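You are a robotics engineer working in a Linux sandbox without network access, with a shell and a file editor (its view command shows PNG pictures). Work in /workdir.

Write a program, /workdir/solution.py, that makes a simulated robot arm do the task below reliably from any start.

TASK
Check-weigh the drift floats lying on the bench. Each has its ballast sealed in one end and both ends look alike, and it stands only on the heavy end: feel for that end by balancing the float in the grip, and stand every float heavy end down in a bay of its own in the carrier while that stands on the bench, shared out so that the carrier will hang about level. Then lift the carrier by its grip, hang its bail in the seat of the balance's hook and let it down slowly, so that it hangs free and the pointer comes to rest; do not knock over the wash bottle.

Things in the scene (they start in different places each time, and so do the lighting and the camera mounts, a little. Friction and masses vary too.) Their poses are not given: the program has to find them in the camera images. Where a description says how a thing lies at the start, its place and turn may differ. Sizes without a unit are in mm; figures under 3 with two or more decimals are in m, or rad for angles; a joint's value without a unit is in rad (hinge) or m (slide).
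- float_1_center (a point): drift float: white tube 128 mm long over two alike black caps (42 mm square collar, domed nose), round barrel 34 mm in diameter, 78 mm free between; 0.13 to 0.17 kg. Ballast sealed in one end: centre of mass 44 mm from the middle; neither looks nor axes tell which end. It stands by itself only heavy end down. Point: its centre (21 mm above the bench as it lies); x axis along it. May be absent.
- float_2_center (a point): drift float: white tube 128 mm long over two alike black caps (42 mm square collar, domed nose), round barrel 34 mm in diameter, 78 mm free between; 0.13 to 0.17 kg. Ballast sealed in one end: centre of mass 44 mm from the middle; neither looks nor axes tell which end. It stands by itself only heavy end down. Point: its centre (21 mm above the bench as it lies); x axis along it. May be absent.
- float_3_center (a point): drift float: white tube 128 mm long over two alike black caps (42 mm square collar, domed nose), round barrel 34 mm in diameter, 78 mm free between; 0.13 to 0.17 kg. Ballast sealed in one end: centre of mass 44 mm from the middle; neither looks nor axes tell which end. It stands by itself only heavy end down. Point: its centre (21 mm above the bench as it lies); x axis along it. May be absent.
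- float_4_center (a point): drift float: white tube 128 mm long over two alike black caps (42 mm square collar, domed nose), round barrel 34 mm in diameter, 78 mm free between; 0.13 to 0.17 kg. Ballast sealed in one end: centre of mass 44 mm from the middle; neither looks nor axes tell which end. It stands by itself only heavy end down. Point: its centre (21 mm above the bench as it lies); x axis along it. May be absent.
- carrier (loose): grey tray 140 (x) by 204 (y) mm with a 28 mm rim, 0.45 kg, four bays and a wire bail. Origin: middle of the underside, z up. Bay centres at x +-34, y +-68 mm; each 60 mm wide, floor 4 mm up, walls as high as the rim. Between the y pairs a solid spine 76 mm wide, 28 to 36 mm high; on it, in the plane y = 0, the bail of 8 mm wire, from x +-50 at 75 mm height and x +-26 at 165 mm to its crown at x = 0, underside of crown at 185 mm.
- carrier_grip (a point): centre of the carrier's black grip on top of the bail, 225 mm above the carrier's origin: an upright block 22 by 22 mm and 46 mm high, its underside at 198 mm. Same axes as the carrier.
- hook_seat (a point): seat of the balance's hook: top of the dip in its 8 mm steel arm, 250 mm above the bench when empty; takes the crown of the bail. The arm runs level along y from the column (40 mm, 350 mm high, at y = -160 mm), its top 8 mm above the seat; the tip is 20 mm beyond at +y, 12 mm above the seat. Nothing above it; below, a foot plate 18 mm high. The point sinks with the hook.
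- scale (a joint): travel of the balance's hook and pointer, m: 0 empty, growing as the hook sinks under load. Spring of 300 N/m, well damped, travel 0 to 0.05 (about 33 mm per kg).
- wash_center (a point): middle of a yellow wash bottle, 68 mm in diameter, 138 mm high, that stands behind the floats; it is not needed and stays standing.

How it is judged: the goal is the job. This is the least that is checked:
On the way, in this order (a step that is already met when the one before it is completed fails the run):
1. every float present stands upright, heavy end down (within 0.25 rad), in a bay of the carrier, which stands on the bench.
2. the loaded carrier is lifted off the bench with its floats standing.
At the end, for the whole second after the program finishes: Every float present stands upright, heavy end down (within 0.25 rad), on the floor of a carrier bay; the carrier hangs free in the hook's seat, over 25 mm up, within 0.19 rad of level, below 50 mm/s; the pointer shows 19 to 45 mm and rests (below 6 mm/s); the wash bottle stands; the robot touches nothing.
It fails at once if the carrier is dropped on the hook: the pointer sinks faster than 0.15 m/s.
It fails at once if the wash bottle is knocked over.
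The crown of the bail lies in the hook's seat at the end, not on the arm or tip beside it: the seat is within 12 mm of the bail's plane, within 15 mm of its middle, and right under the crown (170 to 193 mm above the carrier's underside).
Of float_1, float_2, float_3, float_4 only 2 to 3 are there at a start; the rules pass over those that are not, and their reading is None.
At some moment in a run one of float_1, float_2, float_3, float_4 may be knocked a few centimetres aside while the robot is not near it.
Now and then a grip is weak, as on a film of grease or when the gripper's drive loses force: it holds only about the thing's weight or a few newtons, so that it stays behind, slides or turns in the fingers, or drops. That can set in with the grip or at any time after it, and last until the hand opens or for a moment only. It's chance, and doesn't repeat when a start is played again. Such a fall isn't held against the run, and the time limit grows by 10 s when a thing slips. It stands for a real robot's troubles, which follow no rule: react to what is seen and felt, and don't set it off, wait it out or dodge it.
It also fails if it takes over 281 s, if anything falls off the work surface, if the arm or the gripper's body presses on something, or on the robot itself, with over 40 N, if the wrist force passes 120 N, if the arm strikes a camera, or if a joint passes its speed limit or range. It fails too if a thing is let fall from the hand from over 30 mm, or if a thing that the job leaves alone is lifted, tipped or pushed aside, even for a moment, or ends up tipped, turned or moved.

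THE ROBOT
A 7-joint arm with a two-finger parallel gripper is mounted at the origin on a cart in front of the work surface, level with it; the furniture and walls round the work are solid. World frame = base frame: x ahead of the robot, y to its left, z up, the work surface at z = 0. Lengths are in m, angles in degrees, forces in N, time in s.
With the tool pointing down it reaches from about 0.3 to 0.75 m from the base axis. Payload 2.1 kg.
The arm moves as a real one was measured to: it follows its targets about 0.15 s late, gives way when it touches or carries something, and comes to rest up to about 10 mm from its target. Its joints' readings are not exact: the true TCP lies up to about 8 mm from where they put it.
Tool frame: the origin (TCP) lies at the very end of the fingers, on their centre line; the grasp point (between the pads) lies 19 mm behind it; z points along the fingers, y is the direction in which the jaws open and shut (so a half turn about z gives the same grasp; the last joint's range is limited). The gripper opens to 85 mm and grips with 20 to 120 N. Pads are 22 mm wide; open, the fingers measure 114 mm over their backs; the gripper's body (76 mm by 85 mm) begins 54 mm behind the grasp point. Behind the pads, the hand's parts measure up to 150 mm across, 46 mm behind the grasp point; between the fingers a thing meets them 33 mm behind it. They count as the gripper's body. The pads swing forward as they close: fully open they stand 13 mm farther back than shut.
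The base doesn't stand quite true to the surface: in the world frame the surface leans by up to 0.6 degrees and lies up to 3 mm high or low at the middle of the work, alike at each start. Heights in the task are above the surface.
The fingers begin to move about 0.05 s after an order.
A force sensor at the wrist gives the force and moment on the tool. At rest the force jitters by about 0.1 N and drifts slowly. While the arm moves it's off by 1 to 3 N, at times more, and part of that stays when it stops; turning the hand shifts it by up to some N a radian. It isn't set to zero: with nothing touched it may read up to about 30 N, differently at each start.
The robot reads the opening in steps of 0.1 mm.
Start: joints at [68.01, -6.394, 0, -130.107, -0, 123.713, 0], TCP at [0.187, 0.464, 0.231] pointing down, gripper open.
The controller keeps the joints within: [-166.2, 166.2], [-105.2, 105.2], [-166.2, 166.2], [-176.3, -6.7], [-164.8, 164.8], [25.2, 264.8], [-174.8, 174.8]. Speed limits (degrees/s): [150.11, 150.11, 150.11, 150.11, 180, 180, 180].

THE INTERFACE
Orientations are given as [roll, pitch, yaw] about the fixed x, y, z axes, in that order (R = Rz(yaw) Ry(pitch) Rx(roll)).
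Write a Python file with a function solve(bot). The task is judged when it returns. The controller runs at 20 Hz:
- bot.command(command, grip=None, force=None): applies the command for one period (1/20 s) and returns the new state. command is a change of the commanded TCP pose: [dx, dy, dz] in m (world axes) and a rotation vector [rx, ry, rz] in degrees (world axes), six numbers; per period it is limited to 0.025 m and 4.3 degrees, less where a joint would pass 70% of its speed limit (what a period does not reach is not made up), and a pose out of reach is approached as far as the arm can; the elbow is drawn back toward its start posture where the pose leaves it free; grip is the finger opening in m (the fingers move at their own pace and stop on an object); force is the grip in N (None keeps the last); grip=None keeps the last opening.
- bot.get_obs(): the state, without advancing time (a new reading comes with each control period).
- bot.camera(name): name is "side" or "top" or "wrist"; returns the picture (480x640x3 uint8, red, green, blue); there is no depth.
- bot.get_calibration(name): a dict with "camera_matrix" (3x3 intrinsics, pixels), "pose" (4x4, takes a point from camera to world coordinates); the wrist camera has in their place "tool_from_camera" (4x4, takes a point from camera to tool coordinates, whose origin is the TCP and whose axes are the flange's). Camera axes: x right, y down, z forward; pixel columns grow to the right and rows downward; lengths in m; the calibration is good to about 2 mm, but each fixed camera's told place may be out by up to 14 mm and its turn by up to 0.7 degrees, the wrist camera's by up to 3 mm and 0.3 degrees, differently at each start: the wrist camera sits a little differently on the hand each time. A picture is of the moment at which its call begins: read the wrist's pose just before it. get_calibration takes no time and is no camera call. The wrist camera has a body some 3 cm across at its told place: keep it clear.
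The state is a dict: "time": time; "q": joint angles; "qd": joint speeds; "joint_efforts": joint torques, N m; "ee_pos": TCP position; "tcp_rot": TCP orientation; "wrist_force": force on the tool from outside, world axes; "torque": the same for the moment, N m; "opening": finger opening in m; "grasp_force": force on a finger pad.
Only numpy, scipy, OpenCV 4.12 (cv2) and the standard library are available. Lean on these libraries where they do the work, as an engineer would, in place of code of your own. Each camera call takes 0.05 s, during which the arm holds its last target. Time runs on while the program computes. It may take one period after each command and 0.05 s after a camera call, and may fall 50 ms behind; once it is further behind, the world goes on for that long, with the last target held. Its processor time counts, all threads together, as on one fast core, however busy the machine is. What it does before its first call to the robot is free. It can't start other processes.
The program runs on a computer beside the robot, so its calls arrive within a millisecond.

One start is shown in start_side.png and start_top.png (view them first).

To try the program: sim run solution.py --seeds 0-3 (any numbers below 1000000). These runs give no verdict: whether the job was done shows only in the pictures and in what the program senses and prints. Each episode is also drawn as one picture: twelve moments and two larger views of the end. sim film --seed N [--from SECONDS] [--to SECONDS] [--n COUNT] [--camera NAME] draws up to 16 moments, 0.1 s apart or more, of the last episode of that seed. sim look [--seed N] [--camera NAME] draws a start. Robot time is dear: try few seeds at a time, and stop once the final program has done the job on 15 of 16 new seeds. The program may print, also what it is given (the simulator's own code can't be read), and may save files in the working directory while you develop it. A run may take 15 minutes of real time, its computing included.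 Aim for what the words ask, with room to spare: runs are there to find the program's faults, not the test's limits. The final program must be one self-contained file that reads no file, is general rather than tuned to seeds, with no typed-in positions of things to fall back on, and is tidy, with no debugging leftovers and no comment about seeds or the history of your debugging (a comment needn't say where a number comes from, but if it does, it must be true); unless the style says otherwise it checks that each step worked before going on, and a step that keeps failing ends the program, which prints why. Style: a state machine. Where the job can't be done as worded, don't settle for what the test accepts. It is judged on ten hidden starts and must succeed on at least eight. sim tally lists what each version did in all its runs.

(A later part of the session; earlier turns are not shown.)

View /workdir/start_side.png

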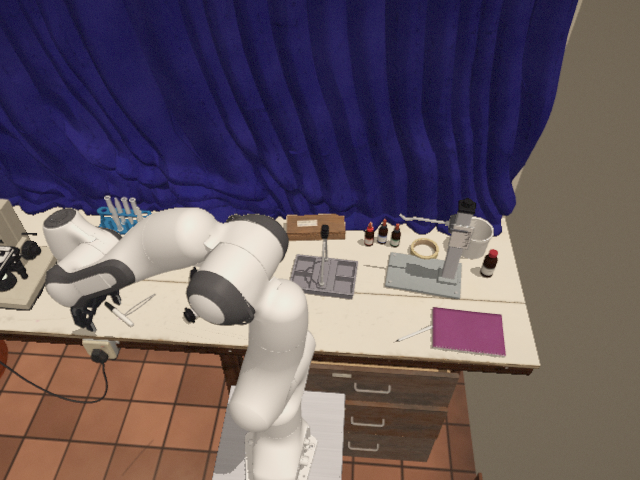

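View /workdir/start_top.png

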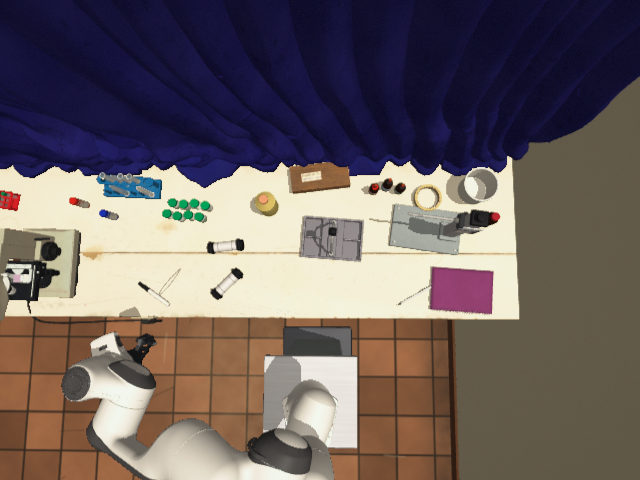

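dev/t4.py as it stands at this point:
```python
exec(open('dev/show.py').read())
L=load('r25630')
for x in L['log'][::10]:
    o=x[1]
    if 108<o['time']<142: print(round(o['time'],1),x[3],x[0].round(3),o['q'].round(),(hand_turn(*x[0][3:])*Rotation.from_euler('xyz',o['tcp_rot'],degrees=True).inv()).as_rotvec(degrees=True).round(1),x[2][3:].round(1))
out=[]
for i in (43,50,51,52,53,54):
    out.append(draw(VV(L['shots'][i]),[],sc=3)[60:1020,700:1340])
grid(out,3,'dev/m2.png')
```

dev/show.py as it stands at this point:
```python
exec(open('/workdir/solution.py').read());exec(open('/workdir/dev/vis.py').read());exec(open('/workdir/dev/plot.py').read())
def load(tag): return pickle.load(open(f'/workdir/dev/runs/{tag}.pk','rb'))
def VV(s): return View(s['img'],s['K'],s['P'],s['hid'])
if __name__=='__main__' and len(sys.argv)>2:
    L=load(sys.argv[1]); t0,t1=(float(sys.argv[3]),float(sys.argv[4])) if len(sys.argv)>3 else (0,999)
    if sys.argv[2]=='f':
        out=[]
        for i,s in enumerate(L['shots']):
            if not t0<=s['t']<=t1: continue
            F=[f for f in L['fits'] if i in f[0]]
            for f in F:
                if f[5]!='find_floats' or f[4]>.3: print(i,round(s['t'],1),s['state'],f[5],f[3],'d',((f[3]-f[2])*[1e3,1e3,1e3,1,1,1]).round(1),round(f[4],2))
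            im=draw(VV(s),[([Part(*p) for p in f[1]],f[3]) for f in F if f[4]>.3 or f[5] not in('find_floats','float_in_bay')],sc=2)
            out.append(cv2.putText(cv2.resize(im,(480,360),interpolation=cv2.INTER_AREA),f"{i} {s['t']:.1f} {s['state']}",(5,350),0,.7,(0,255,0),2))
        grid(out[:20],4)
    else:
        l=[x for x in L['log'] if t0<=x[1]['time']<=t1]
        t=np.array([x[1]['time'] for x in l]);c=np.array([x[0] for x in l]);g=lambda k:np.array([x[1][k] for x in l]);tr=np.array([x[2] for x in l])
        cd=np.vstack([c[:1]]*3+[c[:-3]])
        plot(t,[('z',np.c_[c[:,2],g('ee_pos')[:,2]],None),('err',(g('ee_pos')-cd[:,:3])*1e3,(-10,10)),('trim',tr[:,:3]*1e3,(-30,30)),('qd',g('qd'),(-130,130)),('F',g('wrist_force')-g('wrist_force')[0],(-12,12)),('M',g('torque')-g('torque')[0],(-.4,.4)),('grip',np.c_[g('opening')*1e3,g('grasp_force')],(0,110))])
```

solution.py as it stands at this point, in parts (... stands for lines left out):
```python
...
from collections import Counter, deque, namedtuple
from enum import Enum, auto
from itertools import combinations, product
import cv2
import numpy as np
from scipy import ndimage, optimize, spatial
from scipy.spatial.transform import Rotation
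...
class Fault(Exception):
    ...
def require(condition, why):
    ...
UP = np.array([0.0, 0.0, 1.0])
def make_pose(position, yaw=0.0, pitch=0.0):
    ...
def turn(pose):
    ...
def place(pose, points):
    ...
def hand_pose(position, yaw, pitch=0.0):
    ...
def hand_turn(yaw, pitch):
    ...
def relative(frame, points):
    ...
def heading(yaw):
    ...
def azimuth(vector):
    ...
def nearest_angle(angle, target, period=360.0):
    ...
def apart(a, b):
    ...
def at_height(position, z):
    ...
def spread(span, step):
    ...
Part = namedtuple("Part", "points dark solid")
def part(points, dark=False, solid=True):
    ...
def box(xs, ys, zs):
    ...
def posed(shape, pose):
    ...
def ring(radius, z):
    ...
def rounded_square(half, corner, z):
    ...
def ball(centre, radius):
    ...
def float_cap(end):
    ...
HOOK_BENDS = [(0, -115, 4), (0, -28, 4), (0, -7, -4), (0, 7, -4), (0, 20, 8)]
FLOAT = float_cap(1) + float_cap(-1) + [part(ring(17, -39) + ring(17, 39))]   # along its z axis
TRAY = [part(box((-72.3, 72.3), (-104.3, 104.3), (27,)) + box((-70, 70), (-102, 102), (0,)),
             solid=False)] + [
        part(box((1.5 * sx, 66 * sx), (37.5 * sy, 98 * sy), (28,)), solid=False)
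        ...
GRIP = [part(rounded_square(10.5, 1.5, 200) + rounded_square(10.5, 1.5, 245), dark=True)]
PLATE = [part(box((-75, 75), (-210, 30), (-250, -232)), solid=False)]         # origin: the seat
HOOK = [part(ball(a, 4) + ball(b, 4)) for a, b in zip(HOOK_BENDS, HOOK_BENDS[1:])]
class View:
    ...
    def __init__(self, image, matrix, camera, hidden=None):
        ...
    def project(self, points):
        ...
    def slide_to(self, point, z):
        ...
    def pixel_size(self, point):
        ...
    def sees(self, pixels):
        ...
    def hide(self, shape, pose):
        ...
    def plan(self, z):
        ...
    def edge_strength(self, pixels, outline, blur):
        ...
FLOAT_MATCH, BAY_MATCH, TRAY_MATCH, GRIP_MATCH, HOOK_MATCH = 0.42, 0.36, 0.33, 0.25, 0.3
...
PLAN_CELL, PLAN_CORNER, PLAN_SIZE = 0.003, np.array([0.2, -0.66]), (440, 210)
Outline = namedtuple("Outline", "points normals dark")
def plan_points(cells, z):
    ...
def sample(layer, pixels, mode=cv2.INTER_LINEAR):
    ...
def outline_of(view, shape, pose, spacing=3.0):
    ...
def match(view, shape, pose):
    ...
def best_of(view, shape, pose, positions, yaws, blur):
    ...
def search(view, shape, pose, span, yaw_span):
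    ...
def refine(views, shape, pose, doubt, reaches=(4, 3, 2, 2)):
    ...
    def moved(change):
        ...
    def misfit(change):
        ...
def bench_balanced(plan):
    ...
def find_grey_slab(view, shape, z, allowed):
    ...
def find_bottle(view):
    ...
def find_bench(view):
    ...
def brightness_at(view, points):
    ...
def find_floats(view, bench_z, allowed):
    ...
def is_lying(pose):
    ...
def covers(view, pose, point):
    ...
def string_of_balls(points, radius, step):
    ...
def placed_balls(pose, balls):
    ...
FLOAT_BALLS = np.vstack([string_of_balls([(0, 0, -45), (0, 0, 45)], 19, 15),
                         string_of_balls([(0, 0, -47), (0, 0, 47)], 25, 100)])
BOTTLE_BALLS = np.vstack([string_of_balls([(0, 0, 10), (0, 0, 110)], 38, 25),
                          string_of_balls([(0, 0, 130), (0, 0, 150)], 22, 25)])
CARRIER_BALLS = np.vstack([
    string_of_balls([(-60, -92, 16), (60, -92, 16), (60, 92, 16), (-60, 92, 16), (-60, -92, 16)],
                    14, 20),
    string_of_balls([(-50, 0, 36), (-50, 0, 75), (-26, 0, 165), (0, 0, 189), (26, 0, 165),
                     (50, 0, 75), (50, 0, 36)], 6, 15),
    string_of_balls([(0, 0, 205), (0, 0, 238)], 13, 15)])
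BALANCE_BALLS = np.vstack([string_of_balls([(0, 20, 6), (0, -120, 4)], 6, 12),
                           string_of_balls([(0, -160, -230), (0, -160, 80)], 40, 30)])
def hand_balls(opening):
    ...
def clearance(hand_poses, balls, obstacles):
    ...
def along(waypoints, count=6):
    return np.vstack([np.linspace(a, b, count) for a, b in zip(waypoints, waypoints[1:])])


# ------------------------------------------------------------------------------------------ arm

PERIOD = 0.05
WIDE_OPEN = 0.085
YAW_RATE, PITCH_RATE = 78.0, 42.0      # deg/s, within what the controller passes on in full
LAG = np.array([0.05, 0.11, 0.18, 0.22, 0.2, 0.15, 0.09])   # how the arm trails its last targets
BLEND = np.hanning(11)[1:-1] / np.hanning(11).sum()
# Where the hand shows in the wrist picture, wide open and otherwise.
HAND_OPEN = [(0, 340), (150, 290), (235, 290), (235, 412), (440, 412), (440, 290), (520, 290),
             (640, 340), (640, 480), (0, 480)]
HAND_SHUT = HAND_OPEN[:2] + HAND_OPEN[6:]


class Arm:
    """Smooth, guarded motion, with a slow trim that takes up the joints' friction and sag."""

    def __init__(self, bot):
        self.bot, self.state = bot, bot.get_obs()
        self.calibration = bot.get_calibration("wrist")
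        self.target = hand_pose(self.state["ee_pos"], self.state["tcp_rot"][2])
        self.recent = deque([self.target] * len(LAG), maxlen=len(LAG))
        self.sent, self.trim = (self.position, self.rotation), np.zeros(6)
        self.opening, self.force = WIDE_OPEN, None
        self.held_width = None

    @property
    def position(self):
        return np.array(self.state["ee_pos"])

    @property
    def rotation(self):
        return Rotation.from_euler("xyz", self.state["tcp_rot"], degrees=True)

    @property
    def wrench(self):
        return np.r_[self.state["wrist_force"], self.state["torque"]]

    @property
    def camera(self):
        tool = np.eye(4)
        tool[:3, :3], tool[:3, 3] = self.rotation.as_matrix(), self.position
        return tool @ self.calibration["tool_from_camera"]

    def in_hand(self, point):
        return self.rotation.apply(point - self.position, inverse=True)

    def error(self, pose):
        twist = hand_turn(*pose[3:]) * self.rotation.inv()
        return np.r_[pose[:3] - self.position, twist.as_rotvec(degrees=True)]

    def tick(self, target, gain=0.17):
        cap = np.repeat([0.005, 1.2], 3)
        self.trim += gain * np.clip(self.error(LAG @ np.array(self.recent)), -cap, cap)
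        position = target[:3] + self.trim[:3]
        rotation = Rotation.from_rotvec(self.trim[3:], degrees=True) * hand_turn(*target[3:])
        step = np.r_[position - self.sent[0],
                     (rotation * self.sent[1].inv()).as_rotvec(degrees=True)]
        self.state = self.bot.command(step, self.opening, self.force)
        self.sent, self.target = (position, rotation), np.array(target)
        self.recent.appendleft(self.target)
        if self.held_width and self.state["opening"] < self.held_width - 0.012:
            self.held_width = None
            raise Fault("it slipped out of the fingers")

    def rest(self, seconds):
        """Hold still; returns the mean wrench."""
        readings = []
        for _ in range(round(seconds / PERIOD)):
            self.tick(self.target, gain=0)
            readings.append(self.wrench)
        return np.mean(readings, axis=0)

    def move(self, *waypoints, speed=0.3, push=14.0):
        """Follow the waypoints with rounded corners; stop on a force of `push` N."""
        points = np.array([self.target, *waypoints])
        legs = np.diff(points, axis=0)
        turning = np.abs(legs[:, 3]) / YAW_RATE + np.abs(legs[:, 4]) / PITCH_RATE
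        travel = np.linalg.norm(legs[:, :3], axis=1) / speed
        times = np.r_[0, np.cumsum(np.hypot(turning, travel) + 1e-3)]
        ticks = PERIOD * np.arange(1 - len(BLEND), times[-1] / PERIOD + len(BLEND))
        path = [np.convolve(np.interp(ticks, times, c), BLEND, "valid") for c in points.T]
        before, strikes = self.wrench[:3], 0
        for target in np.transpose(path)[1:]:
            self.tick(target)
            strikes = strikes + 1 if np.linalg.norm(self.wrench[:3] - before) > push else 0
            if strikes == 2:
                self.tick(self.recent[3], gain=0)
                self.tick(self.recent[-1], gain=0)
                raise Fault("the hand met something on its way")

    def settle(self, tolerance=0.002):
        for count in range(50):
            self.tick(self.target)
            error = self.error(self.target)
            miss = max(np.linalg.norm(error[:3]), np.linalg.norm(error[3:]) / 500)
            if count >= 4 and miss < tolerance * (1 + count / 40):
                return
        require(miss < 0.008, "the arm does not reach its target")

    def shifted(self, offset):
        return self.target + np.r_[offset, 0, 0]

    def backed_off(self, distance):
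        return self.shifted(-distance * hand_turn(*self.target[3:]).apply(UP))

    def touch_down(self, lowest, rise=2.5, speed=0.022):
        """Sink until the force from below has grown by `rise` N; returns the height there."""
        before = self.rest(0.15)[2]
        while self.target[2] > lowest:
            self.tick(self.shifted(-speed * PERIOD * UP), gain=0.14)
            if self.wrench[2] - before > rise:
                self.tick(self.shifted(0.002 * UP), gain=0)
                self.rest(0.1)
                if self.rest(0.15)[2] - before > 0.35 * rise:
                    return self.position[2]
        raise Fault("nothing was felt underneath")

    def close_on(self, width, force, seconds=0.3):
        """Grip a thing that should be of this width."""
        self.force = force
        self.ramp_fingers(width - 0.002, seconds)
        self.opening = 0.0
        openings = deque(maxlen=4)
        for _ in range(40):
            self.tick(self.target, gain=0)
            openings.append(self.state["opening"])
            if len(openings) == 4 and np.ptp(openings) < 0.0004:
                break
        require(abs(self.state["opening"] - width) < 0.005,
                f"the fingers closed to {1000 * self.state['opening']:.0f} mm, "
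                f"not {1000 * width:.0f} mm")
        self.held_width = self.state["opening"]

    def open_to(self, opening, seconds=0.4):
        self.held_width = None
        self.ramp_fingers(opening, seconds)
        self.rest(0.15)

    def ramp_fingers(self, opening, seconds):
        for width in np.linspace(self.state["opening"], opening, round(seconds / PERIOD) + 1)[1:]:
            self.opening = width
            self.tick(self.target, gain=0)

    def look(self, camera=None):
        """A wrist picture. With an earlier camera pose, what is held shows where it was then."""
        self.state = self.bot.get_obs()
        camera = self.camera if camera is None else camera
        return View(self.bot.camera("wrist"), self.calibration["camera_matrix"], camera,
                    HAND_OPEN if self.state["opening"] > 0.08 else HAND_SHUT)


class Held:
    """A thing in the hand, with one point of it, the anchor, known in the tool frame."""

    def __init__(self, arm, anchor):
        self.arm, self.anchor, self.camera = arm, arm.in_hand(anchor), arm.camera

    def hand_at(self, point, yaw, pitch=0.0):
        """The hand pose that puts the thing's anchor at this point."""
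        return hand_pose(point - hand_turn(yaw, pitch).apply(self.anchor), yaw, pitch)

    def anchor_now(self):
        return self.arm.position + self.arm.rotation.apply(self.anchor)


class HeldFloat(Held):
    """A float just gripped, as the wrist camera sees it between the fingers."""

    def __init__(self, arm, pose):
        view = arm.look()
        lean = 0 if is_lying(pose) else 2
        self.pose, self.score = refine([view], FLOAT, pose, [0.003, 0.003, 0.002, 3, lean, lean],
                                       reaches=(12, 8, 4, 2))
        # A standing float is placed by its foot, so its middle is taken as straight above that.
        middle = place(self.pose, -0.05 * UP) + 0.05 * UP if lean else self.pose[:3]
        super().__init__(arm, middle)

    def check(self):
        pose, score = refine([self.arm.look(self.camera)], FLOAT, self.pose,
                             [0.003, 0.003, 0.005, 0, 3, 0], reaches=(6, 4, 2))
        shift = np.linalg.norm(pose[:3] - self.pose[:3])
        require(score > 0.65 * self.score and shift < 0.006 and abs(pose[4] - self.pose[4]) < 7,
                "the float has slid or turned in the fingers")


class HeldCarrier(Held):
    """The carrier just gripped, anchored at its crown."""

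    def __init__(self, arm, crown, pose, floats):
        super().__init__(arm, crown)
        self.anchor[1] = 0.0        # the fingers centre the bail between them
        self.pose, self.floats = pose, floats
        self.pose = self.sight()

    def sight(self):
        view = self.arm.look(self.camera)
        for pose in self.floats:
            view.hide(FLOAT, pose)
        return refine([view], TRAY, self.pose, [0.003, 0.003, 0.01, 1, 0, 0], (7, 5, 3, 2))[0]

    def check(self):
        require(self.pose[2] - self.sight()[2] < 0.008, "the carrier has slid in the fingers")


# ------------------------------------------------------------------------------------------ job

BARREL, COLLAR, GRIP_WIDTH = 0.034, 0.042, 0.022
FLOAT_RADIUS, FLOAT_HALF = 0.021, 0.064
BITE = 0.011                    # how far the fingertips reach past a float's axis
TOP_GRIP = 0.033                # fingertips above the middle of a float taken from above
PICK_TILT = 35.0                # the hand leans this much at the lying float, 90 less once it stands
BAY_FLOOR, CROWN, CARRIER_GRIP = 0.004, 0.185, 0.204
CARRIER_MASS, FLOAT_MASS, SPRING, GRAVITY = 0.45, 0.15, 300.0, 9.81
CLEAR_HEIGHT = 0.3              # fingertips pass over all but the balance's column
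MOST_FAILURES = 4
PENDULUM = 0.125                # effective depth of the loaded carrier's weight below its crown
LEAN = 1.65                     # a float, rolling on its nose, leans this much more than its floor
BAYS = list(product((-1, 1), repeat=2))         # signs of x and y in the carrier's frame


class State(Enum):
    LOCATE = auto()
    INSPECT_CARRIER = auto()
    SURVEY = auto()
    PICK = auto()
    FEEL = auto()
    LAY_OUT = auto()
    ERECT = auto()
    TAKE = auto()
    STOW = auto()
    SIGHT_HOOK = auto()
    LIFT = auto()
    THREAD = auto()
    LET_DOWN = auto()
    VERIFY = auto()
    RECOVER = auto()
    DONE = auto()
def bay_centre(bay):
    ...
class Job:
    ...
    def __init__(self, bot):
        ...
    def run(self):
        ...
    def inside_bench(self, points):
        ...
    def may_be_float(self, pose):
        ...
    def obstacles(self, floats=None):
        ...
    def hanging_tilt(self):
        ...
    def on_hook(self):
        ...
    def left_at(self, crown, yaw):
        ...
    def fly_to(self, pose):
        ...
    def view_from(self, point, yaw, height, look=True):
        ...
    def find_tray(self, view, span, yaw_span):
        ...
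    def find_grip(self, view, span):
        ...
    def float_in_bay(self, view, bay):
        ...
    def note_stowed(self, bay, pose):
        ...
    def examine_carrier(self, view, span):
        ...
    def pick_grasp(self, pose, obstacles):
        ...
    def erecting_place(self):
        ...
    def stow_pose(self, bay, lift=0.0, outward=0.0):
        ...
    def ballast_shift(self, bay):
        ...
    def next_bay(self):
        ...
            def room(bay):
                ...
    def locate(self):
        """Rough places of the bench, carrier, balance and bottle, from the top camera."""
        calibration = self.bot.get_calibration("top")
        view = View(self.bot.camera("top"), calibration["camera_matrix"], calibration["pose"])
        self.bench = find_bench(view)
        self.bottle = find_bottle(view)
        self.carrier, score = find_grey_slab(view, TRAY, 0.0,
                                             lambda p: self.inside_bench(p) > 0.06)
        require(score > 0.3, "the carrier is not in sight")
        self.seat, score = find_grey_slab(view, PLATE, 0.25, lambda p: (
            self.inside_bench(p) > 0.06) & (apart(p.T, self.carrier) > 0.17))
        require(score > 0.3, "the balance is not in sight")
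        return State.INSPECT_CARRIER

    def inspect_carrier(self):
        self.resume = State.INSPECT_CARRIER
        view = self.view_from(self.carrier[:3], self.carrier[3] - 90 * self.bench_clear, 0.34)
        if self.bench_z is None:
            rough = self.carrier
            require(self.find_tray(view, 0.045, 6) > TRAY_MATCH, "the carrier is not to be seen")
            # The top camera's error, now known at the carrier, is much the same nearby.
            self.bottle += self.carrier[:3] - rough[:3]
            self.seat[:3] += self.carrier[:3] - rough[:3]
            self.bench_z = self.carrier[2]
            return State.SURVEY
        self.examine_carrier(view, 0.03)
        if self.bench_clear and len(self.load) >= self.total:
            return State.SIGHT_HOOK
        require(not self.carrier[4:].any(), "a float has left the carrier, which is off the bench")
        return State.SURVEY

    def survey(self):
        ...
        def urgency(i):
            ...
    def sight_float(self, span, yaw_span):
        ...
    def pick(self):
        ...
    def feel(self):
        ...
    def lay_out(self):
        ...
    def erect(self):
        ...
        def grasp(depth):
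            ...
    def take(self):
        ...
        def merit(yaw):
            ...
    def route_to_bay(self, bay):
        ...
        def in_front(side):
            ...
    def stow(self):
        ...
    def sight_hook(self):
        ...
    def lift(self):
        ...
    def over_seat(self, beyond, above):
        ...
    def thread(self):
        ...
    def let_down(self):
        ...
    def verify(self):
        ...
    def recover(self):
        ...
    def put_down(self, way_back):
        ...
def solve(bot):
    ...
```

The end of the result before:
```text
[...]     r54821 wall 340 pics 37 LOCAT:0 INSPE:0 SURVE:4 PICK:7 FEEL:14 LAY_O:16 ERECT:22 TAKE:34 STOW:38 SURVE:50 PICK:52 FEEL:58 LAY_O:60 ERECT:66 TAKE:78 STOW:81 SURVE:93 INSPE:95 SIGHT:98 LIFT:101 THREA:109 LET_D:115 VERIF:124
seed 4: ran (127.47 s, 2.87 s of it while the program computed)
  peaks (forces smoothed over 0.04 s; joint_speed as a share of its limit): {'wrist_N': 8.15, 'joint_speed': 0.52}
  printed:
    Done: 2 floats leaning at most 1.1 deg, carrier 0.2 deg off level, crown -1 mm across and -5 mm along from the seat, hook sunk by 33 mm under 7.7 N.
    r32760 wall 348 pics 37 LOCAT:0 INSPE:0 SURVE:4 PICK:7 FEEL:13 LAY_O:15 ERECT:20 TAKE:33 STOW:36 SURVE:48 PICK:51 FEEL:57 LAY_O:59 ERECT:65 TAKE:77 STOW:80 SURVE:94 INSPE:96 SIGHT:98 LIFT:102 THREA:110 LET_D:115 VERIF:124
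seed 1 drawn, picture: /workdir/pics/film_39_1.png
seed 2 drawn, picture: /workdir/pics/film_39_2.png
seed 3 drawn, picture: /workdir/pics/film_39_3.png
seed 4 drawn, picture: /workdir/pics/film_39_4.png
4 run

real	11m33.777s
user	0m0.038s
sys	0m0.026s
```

```bash
cd /workdir; python3 dev/show.py r25630 p 98 136; cp dev/m.png dev/m2.png; cat > dev/t6.py <<'E'
exec(open('dev/show.py').read())
out=[]
for tag in sys.argv[1:]:
    L=load(tag); print(tag)
    pick=[]
    for st in ('INSPECT_CARRIER','SIGHT_HOOK','LIFT','THREAD','VERIFY'):
        I=[i for i,s in enumerate(L['shots']) if s['state']==st]
        if not I: pick.append(0); continue
        pick.append(I[0] if st in('VERIFY','LIFT') else I[-1])
    for i in pick:
        F=[f for f in L['fits'] if i in f[0]]
        for f in F: print(' ',i,L['shots'][i]['state'][:6],f[5],f[3],'d',((f[3]-f[2])*[1e3,1e3,1e3,1,1,1]).round(1),round(f[4],2))
        F=[f for k,f in enumerate(F) if not(f[5]=='float_in_bay' and f[4]<.36) and not (k==0 and len(F)>1)]
        out.append(cv2.resize(draw(VV(L['shots'][i]),[([Part(*p) for p in f[1]],f[3]) for f in F],sc=2)[0:740,360:960],(390,481),interpolation=cv2.INTER_AREA))
grid(out,5)
E
python3 dev/t6.py r25630 r06810 r54821 r32760
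```

View /workdir/dev/m2.png

View /workdir/dev/m.png

```text
Traceback (most recent call last):
  File "/workdir/dev/t6.py", line 1, in <module>
    exec(open('dev/show.py').read())
    ~~~~^^^^^^^^^^^^^^^^^^^^^^^^^^^^
  File "<string>", line 5, in <module>
ValueError: could not convert string to float: 'r54821'
```

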